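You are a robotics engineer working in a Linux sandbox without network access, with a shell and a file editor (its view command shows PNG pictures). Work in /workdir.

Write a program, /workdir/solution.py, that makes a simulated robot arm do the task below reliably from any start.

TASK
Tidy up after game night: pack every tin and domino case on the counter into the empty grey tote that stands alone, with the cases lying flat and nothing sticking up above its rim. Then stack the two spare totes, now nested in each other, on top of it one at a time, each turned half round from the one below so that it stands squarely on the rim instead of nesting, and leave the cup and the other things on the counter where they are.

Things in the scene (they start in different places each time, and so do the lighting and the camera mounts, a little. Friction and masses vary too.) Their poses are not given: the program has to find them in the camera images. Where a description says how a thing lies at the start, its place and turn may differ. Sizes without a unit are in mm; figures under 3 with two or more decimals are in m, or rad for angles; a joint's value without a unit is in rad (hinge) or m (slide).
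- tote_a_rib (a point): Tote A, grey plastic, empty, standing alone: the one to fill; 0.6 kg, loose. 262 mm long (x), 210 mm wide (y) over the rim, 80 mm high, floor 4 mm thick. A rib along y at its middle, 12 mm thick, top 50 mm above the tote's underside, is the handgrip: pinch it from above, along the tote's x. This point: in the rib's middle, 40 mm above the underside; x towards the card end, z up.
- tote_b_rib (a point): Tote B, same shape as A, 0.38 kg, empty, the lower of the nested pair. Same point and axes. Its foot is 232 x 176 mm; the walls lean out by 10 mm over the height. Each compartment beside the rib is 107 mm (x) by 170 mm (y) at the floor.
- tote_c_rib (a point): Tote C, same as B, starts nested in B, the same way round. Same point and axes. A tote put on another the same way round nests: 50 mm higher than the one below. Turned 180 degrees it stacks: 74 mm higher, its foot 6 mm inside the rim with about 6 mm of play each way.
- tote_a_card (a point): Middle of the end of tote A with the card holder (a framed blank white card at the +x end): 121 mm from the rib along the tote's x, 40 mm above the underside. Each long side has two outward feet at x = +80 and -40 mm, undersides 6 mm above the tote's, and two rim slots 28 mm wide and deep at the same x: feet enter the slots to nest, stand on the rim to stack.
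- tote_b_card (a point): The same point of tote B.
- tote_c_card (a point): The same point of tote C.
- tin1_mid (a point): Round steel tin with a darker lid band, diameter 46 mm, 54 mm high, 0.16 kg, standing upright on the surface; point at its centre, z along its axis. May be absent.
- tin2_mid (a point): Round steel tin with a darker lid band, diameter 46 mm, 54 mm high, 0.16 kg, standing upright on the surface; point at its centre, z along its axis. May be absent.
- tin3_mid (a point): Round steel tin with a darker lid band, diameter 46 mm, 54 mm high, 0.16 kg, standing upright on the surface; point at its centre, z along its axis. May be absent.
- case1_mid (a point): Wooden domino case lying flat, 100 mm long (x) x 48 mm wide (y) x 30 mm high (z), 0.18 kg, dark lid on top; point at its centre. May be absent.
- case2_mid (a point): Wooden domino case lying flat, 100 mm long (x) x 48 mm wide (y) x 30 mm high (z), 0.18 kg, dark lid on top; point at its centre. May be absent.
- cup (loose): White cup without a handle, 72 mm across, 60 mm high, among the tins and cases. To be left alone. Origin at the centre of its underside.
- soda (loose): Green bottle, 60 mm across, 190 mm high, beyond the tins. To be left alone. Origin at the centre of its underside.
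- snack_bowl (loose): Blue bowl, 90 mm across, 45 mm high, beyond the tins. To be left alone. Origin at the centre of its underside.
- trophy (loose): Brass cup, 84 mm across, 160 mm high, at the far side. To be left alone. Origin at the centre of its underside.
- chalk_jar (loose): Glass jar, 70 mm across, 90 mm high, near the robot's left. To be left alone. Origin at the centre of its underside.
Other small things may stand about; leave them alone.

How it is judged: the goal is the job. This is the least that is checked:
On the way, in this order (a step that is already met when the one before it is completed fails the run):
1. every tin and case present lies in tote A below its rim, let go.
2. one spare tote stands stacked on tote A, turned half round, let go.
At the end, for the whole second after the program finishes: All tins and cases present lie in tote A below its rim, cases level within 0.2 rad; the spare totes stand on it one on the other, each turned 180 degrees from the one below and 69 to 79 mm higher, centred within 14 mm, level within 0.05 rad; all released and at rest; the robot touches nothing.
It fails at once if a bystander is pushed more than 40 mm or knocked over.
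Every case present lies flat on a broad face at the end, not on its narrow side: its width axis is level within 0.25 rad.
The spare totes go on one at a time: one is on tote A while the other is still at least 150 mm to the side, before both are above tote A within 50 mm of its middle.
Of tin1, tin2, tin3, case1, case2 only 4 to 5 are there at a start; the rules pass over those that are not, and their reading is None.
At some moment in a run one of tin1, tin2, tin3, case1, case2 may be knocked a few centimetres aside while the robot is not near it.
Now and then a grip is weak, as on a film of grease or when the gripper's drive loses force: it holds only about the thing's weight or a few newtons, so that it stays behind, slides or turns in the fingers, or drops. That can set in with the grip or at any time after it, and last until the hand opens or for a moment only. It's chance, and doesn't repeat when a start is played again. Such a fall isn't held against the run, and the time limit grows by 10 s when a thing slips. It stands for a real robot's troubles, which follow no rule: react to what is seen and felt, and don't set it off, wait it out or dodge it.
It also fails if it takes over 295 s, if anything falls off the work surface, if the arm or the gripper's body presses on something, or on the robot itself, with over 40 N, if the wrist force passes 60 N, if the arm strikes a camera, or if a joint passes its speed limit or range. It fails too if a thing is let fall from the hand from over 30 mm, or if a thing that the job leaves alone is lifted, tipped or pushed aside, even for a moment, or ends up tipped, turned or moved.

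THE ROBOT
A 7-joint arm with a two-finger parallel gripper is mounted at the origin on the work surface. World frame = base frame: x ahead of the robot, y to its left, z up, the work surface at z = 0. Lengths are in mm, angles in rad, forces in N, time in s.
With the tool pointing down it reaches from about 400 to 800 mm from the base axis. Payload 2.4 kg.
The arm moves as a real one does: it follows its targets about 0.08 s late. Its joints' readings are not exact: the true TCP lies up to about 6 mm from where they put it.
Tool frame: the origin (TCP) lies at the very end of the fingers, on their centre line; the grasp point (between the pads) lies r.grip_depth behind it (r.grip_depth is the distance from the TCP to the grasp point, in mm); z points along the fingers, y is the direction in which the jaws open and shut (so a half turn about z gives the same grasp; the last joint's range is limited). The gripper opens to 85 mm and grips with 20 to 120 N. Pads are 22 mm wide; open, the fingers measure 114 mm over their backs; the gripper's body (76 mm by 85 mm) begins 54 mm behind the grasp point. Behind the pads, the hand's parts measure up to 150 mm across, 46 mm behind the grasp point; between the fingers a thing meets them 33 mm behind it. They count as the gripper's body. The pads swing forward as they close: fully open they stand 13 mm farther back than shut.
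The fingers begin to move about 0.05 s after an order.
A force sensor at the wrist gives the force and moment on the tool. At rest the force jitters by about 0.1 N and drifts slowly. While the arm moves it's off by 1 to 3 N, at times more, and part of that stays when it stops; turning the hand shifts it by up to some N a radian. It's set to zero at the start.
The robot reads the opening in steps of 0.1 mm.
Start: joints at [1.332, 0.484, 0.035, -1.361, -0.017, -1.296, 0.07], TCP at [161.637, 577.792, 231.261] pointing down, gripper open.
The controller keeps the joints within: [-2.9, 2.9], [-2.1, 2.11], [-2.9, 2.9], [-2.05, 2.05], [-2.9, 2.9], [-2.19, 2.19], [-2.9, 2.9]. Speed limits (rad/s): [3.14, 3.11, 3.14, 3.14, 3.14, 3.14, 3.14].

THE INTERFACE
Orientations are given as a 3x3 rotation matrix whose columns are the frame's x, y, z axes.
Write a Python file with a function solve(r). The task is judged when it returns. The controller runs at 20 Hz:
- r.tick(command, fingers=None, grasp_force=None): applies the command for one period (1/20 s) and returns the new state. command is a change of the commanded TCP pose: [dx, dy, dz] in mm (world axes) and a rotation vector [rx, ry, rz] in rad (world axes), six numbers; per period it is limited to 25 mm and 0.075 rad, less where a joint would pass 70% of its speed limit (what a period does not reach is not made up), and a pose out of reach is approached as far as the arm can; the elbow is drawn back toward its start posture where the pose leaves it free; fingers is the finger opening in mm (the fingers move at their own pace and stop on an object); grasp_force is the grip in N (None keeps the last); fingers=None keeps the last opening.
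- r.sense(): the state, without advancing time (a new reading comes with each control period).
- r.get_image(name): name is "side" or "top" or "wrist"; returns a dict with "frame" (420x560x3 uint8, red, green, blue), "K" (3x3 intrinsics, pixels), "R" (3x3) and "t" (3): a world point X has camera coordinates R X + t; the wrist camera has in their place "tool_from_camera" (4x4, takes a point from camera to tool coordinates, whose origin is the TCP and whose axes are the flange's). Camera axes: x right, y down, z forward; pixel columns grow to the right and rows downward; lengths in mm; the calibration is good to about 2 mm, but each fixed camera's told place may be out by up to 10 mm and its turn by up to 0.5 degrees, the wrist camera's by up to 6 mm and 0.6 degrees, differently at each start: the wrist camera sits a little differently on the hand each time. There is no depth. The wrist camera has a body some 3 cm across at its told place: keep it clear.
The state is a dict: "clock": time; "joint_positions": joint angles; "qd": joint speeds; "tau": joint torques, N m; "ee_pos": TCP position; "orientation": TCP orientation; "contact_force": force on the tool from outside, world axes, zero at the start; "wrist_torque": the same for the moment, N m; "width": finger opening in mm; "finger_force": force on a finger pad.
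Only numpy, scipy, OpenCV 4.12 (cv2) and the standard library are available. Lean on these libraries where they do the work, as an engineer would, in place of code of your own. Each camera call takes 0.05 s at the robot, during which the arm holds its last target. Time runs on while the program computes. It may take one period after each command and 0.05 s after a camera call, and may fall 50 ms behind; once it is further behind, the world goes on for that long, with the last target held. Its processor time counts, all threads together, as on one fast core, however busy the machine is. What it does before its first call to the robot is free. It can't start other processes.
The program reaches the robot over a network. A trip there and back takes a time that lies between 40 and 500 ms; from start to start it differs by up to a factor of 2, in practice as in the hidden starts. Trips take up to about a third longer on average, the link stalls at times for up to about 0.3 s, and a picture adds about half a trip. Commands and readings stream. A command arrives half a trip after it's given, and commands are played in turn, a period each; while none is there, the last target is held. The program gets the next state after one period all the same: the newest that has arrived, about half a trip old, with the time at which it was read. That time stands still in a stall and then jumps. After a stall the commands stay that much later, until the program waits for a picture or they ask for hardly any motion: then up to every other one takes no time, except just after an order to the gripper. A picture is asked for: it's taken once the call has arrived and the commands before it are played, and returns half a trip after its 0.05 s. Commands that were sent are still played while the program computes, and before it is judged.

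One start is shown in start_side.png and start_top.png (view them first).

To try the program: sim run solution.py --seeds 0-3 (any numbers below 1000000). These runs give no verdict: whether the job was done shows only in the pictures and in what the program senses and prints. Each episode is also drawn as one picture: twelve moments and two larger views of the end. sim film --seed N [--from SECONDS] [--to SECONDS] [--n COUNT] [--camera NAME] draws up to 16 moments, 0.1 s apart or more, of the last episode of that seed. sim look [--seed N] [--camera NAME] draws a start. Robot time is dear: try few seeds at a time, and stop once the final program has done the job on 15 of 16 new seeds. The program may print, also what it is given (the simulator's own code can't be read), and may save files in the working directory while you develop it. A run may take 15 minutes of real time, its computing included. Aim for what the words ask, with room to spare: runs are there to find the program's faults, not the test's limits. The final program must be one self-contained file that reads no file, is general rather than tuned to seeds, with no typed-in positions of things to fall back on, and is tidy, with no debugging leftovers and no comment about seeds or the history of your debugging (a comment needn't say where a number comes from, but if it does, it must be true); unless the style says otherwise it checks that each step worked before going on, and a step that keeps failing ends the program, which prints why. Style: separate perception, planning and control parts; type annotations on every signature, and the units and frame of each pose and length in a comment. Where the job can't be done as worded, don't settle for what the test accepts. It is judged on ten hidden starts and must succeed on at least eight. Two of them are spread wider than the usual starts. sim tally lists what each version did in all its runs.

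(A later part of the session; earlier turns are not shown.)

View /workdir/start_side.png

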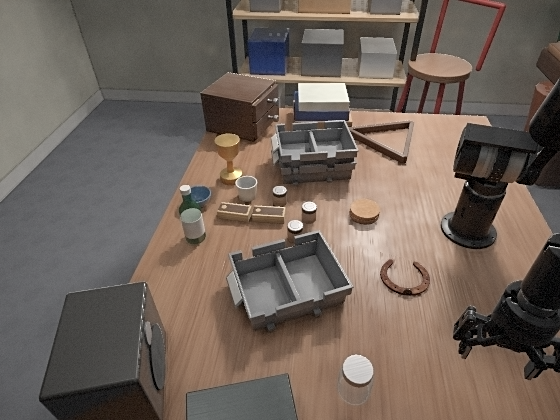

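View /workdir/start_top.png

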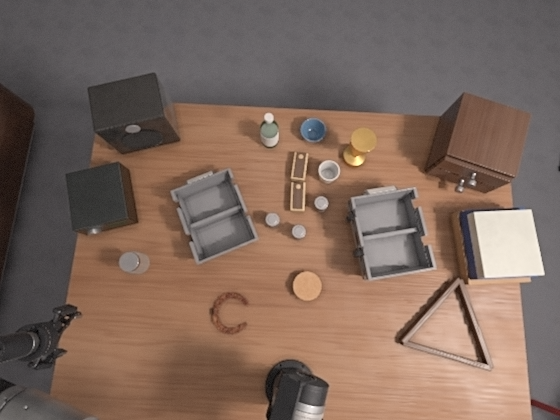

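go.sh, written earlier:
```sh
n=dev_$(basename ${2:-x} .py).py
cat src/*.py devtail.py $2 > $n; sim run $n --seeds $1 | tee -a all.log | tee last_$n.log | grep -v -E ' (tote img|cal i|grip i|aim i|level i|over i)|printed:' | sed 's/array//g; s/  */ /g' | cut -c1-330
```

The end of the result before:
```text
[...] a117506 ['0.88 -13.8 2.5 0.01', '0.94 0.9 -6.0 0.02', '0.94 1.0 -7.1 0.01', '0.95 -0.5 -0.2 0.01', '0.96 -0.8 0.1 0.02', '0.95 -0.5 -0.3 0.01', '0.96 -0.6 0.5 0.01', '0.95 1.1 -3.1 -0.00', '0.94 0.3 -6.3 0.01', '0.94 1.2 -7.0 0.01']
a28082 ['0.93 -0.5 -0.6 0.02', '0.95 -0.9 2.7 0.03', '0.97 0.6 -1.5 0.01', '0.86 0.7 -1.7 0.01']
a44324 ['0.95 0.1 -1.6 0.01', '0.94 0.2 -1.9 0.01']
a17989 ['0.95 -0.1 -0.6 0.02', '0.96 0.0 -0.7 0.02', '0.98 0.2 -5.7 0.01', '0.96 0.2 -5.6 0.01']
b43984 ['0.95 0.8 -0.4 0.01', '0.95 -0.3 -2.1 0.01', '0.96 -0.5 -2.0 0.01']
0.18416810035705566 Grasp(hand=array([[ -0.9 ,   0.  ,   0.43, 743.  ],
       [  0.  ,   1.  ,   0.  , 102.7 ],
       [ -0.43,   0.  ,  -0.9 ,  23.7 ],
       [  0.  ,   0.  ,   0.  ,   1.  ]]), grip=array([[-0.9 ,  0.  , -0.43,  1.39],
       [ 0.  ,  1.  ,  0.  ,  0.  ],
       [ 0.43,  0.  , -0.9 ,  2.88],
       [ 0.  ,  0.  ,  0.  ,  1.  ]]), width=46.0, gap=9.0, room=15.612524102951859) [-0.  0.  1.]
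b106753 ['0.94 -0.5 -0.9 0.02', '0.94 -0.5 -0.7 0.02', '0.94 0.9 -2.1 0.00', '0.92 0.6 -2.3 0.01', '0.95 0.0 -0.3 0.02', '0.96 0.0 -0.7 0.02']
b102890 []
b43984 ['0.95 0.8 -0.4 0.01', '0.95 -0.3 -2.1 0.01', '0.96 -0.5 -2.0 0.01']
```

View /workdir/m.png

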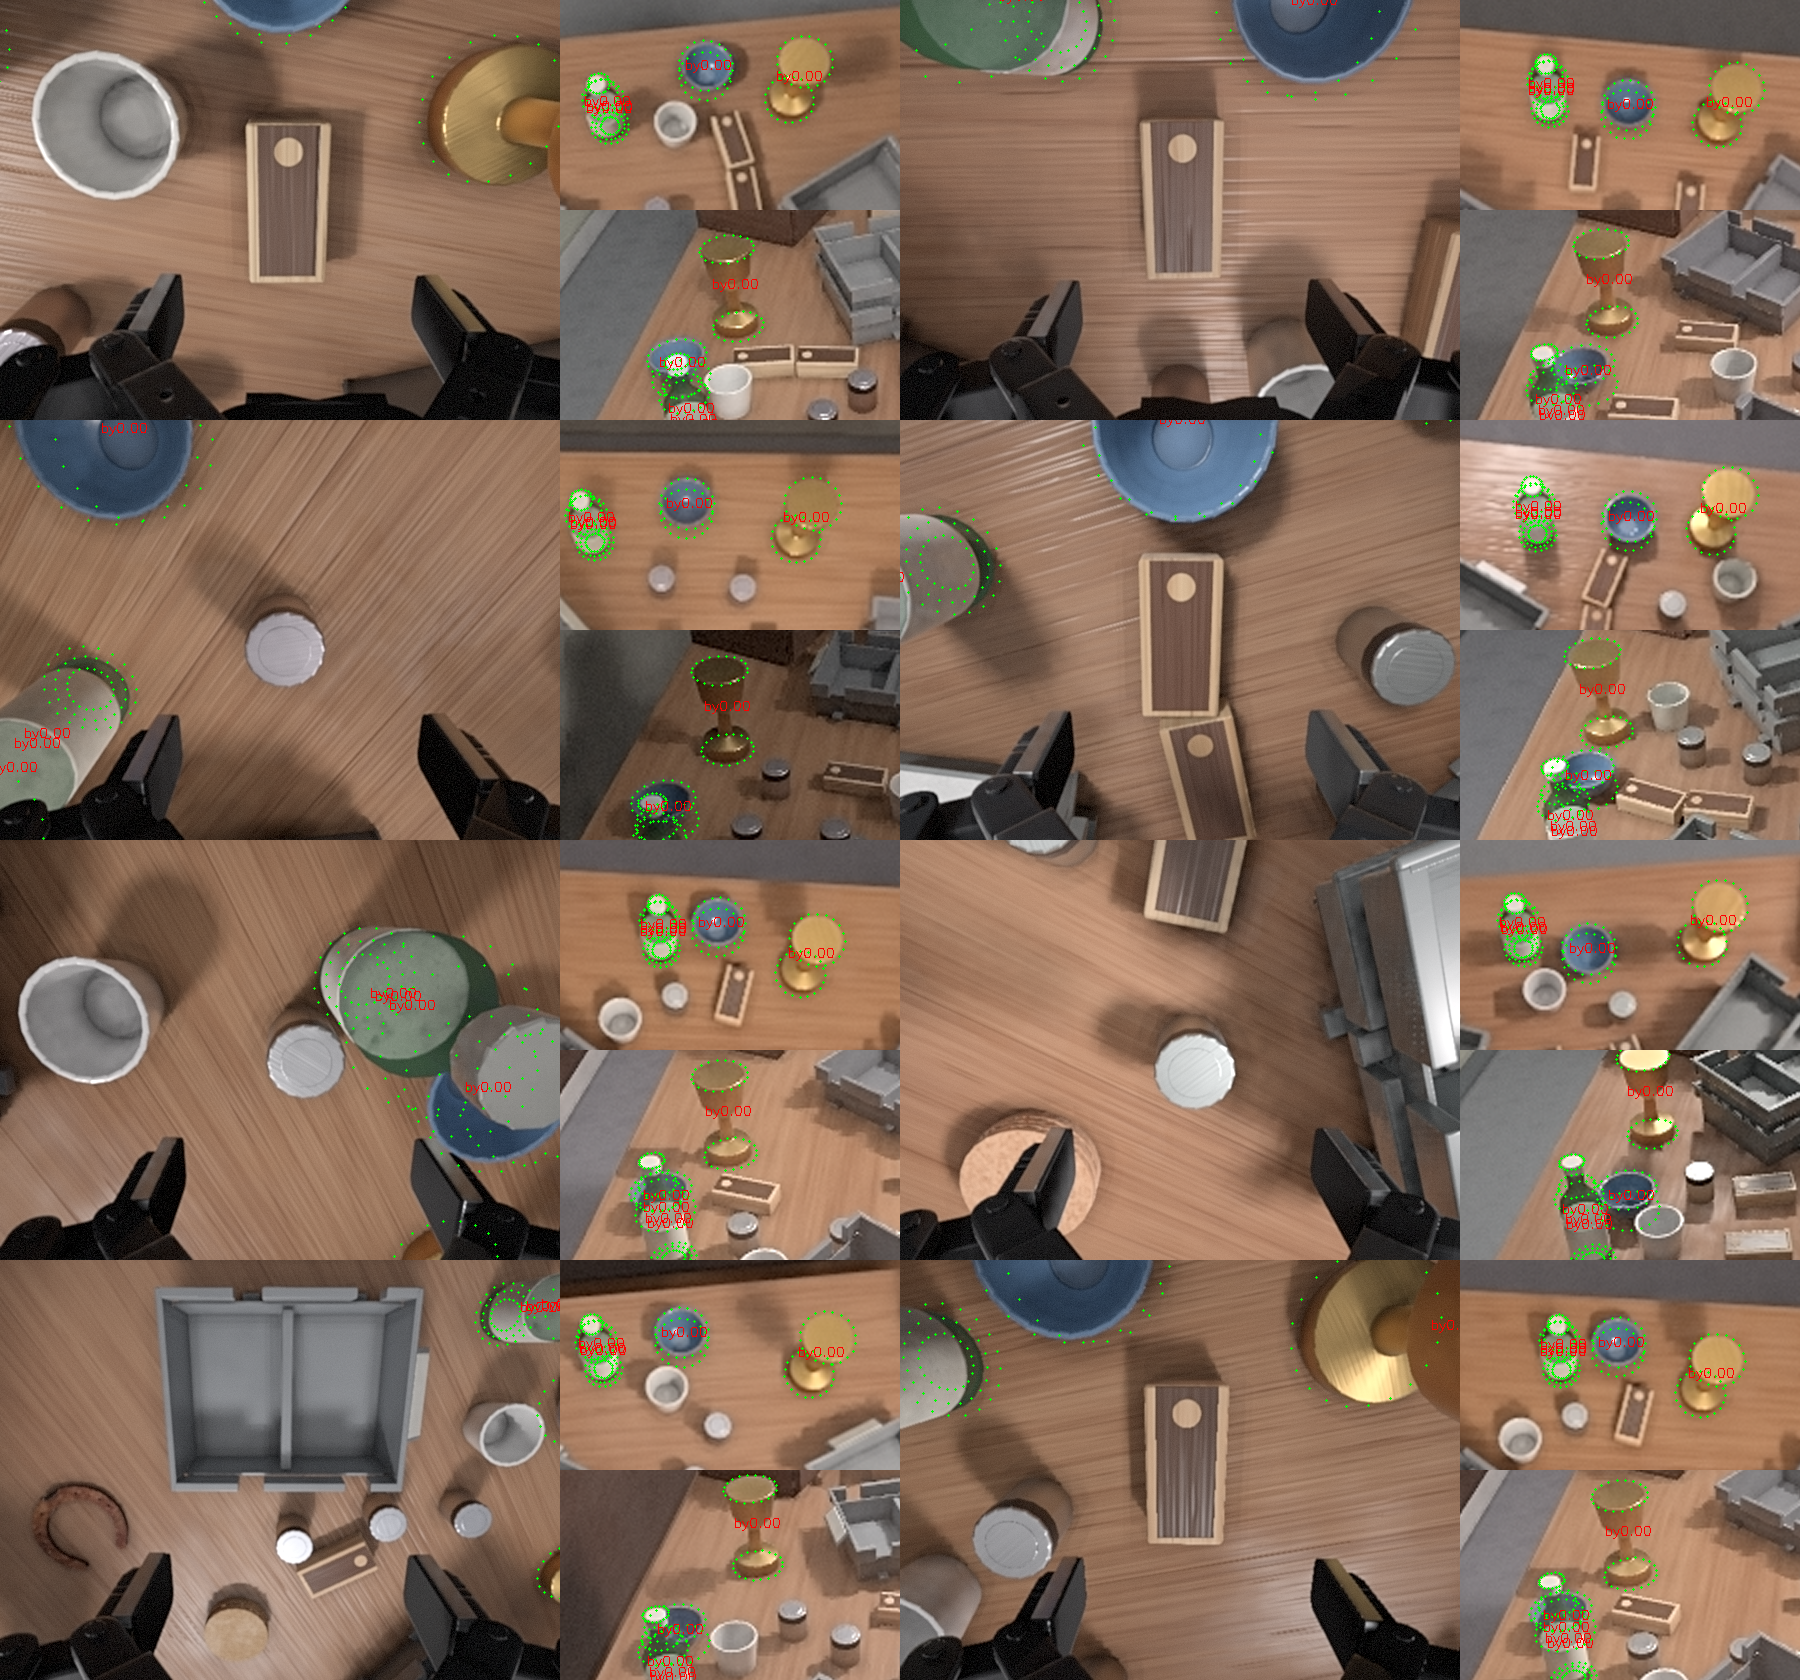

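```bash
cd /workdir; sh go.sh 5,11,13,14 | grep -v -E ' (held|stock) '; grep -E "stock" last_dev_x.py.log | grep '\[\]$' | sed 's/array//g; s/  */ /g'
```

```text
seed 5: stopped at 22.76 s: the program stopped with an error, or used up its computing time (22.76 s, 1.87 s of it while the program computed)
 peaks (forces smoothed over 0.04 s; joint_speed as a share of its limit): {'wrist_N': 2.65, 'joint_speed': 0.36}
 Traceback (most recent call last):
 File "/workdir/dev_x.py", line 1583, in solve
 try:_solve(_R(r))
 ~~~~~~^^^^^^^
 File "/workdir/dev_x.py", line 1560, in solve
 job.pack()
 ~~~~~~~~^^
 File "/workdir/dev_x.py", line 1475, in pack
 self.fetch(self.aim(item))
 ~~~~~~~~~~^^^^^^^^^^^^^^^^
 File "/workdir/dev_x.py", line 1450, in fetch
 if self.move_item(item):
 ~~~~~~~~~~~~~~^^^^^^
 File "/workdir/dev_x.py", line 1425, in move_item
 release = self.find_place(item, grasp, tilt_of(turned) < 0.1 and abs(grasp.grip[0, 3]) < 8)
 File "/workdir/dev_x.py", line 1301, in find_place
 for options in (spots, [self.tote.pose @ spot for spot in floor_spots()] * anywhere):
 ~~~~~~~~~~~~~~~~~~~~~~~~~~~~~~~~~~~~~~~~~~~~~~~~~~^~~~~~~~~~
 TypeError: can't multiply sequence by non-int of type 'numpy.bool'
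 11.7 by i5 [('bystander', ([768., 159.])), ('bystander', ([ 786., -170.])), ('bystander', ([848., -23.])), ('cup', ([742., 43.]))] {'tin': 3, 'case': 2}
 13.5 s 0 in the tote, 5 out: moving a case
 17.4 grasp i8 case 12.125 14.0 0.269 0.0
 KEY 117506
seed 11: stopped at 21.63 s: the program stopped with an error, or used up its computing time (21.63 s, 2.06 s of it while the program computed)
 peaks (forces smoothed over 0.04 s; joint_speed as a share of its limit): {'wrist_N': 2.88, 'joint_speed': 0.37}
 Traceback (most recent call last):
 File "/workdir/dev_x.py", line 1583, in solve
 try:_solve(_R(r))
 ~~~~~~^^^^^^^
 File "/workdir/dev_x.py", line 1560, in solve
 job.pack()
 ~~~~~~~~^^
 File "/workdir/dev_x.py", line 1475, in pack
 self.fetch(self.aim(item))
 ~~~~~~~~~~^^^^^^^^^^^^^^^^
 File "/workdir/dev_x.py", line 1450, in fetch
 if self.move_item(item):
 ~~~~~~~~~~~~~~^^^^^^
 File "/workdir/dev_x.py", line 1425, in move_item
 release = self.find_place(item, grasp, tilt_of(turned) < 0.1 and abs(grasp.grip[0, 3]) < 8)
 File "/workdir/dev_x.py", line 1301, in find_place
 for options in (spots, [self.tote.pose @ spot for spot in floor_spots()] * anywhere):
 ~~~~~~~~~~~~~~~~~~~~~~~~~~~~~~~~~~~~~~~~~~~~~~~~~~^~~~~~~~~~
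 TypeError: can't multiply sequence by non-int of type 'numpy.bool'
 10.7 by i5 [('bystander', ([800., 122.])), ('bystander', ([ 766., -137.])), ('bystander', ([840., 18.])), ('cup', ([645., 181.]))] {'tin': 3, 'case': 1}
 12.5 s 0 in the tote, 4 out: moving a case
 16.2 grasp i8 case 22.416 14.0 -0.173 0.0
 KEY 43984
seed 13: stopped at 24.49 s: the program stopped with an error, or used up its computing time (24.49 s, 1.93 s of it while the program computed)
 peaks (forces smoothed over 0.04 s; joint_speed as a share of its limit): {'wrist_N': 5.95, 'joint_speed': 0.36}
 Traceback (most recent call last):
 File "/workdir/dev_x.py", line 1583, in solve
 try:_solve(_R(r))
 ~~~~~~^^^^^^^
 File "/workdir/dev_x.py", line 1560, in solve
 job.pack()
 ~~~~~~~~^^
 File "/workdir/dev_x.py", line 1475, in pack
 self.fetch(self.aim(item))
 ~~~~~~~~~~^^^^^^^^^^^^^^^^
 File "/workdir/dev_x.py", line 1450, in fetch
 if self.move_item(item):
 ~~~~~~~~~~~~~~^^^^^^
 File "/workdir/dev_x.py", line 1425, in move_item
 release = self.find_place(item, grasp, tilt_of(turned) < 0.1 and abs(grasp.grip[0, 3]) < 8)
 File "/workdir/dev_x.py", line 1301, in find_place
 for options in (spots, [self.tote.pose @ spot for spot in floor_spots()] * anywhere):
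 ~~~~~~~~~~~~~~~~~~~~~~~~~~~~~~~~~~~~~~~~~~~~~~~~~~^~~~~~~~~~
 TypeError: can't multiply sequence by non-int of type 'numpy.bool'
 12.5 by i5 [('bystander', ([796., 128.])), ('bystander', ([ 824., -156.])), ('bystander', ([786., -16.])), ('cup', ([544., -64.]))] {'tin': 3, 'case': 1}
 14.8 s 0 in the tote, 4 out: moving a case
 18.5 grasp i8 case 23.452 14.0 0.146 0.0
 KEY 77826
seed 14: stopped at 23.39 s: the program stopped with an error, or used up its computing time (23.39 s, 1.96 s of it while the program computed)
 peaks (forces smoothed over 0.04 s; joint_speed as a share of its limit): {'wrist_N': 6.14, 'joint_speed': 0.36}
 Traceback (most recent call last):
 File "/workdir/dev_x.py", line 1583, in solve
 try:_solve(_R(r))
 ~~~~~~^^^^^^^
 File "/workdir/dev_x.py", line 1560, in solve
 job.pack()
 ~~~~~~~~^^
 File "/workdir/dev_x.py", line 1475, in pack
 self.fetch(self.aim(item))
 ~~~~~~~~~~^^^^^^^^^^^^^^^^
 File "/workdir/dev_x.py", line 1450, in fetch
 if self.move_item(item):
 ~~~~~~~~~~~~~~^^^^^^
 File "/workdir/dev_x.py", line 1425, in move_item
 release = self.find_place(item, grasp, tilt_of(turned) < 0.1 and abs(grasp.grip[0, 3]) < 8)
 File "/workdir/dev_x.py", line 1301, in find_place
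 for options in (spots, [self.tote.pose @ spot for spot in floor_spots()] * anywhere):
 ~~~~~~~~~~~~~~~~~~~~~~~~~~~~~~~~~~~~~~~~~~~~~~~~~~^~~~~~~~~~
 TypeError: can't multiply sequence by non-int of type 'numpy.bool'
 12.2 by i5 [('bystander', ([786., 164.])), ('bystander', ([ 818., -144.])), ('bystander', ([774., -42.])), ('cup', ([453., -59.]))] {'tin': 3, 'case': 1}
 13.9 s 0 in the tote, 4 out: moving a case
 17.5 grasp i8 case 19.708 14.0 0.181 0.0
 KEY 49484
seed 5 drawn, picture: /workdir/pics/film_34_5.png
seed 11 drawn, picture: /workdir/pics/film_34_11.png
seed 13 drawn, picture: /workdir/pics/film_34_13.png
seed 14 drawn, picture: /workdir/pics/film_34_14.png
4 run
```

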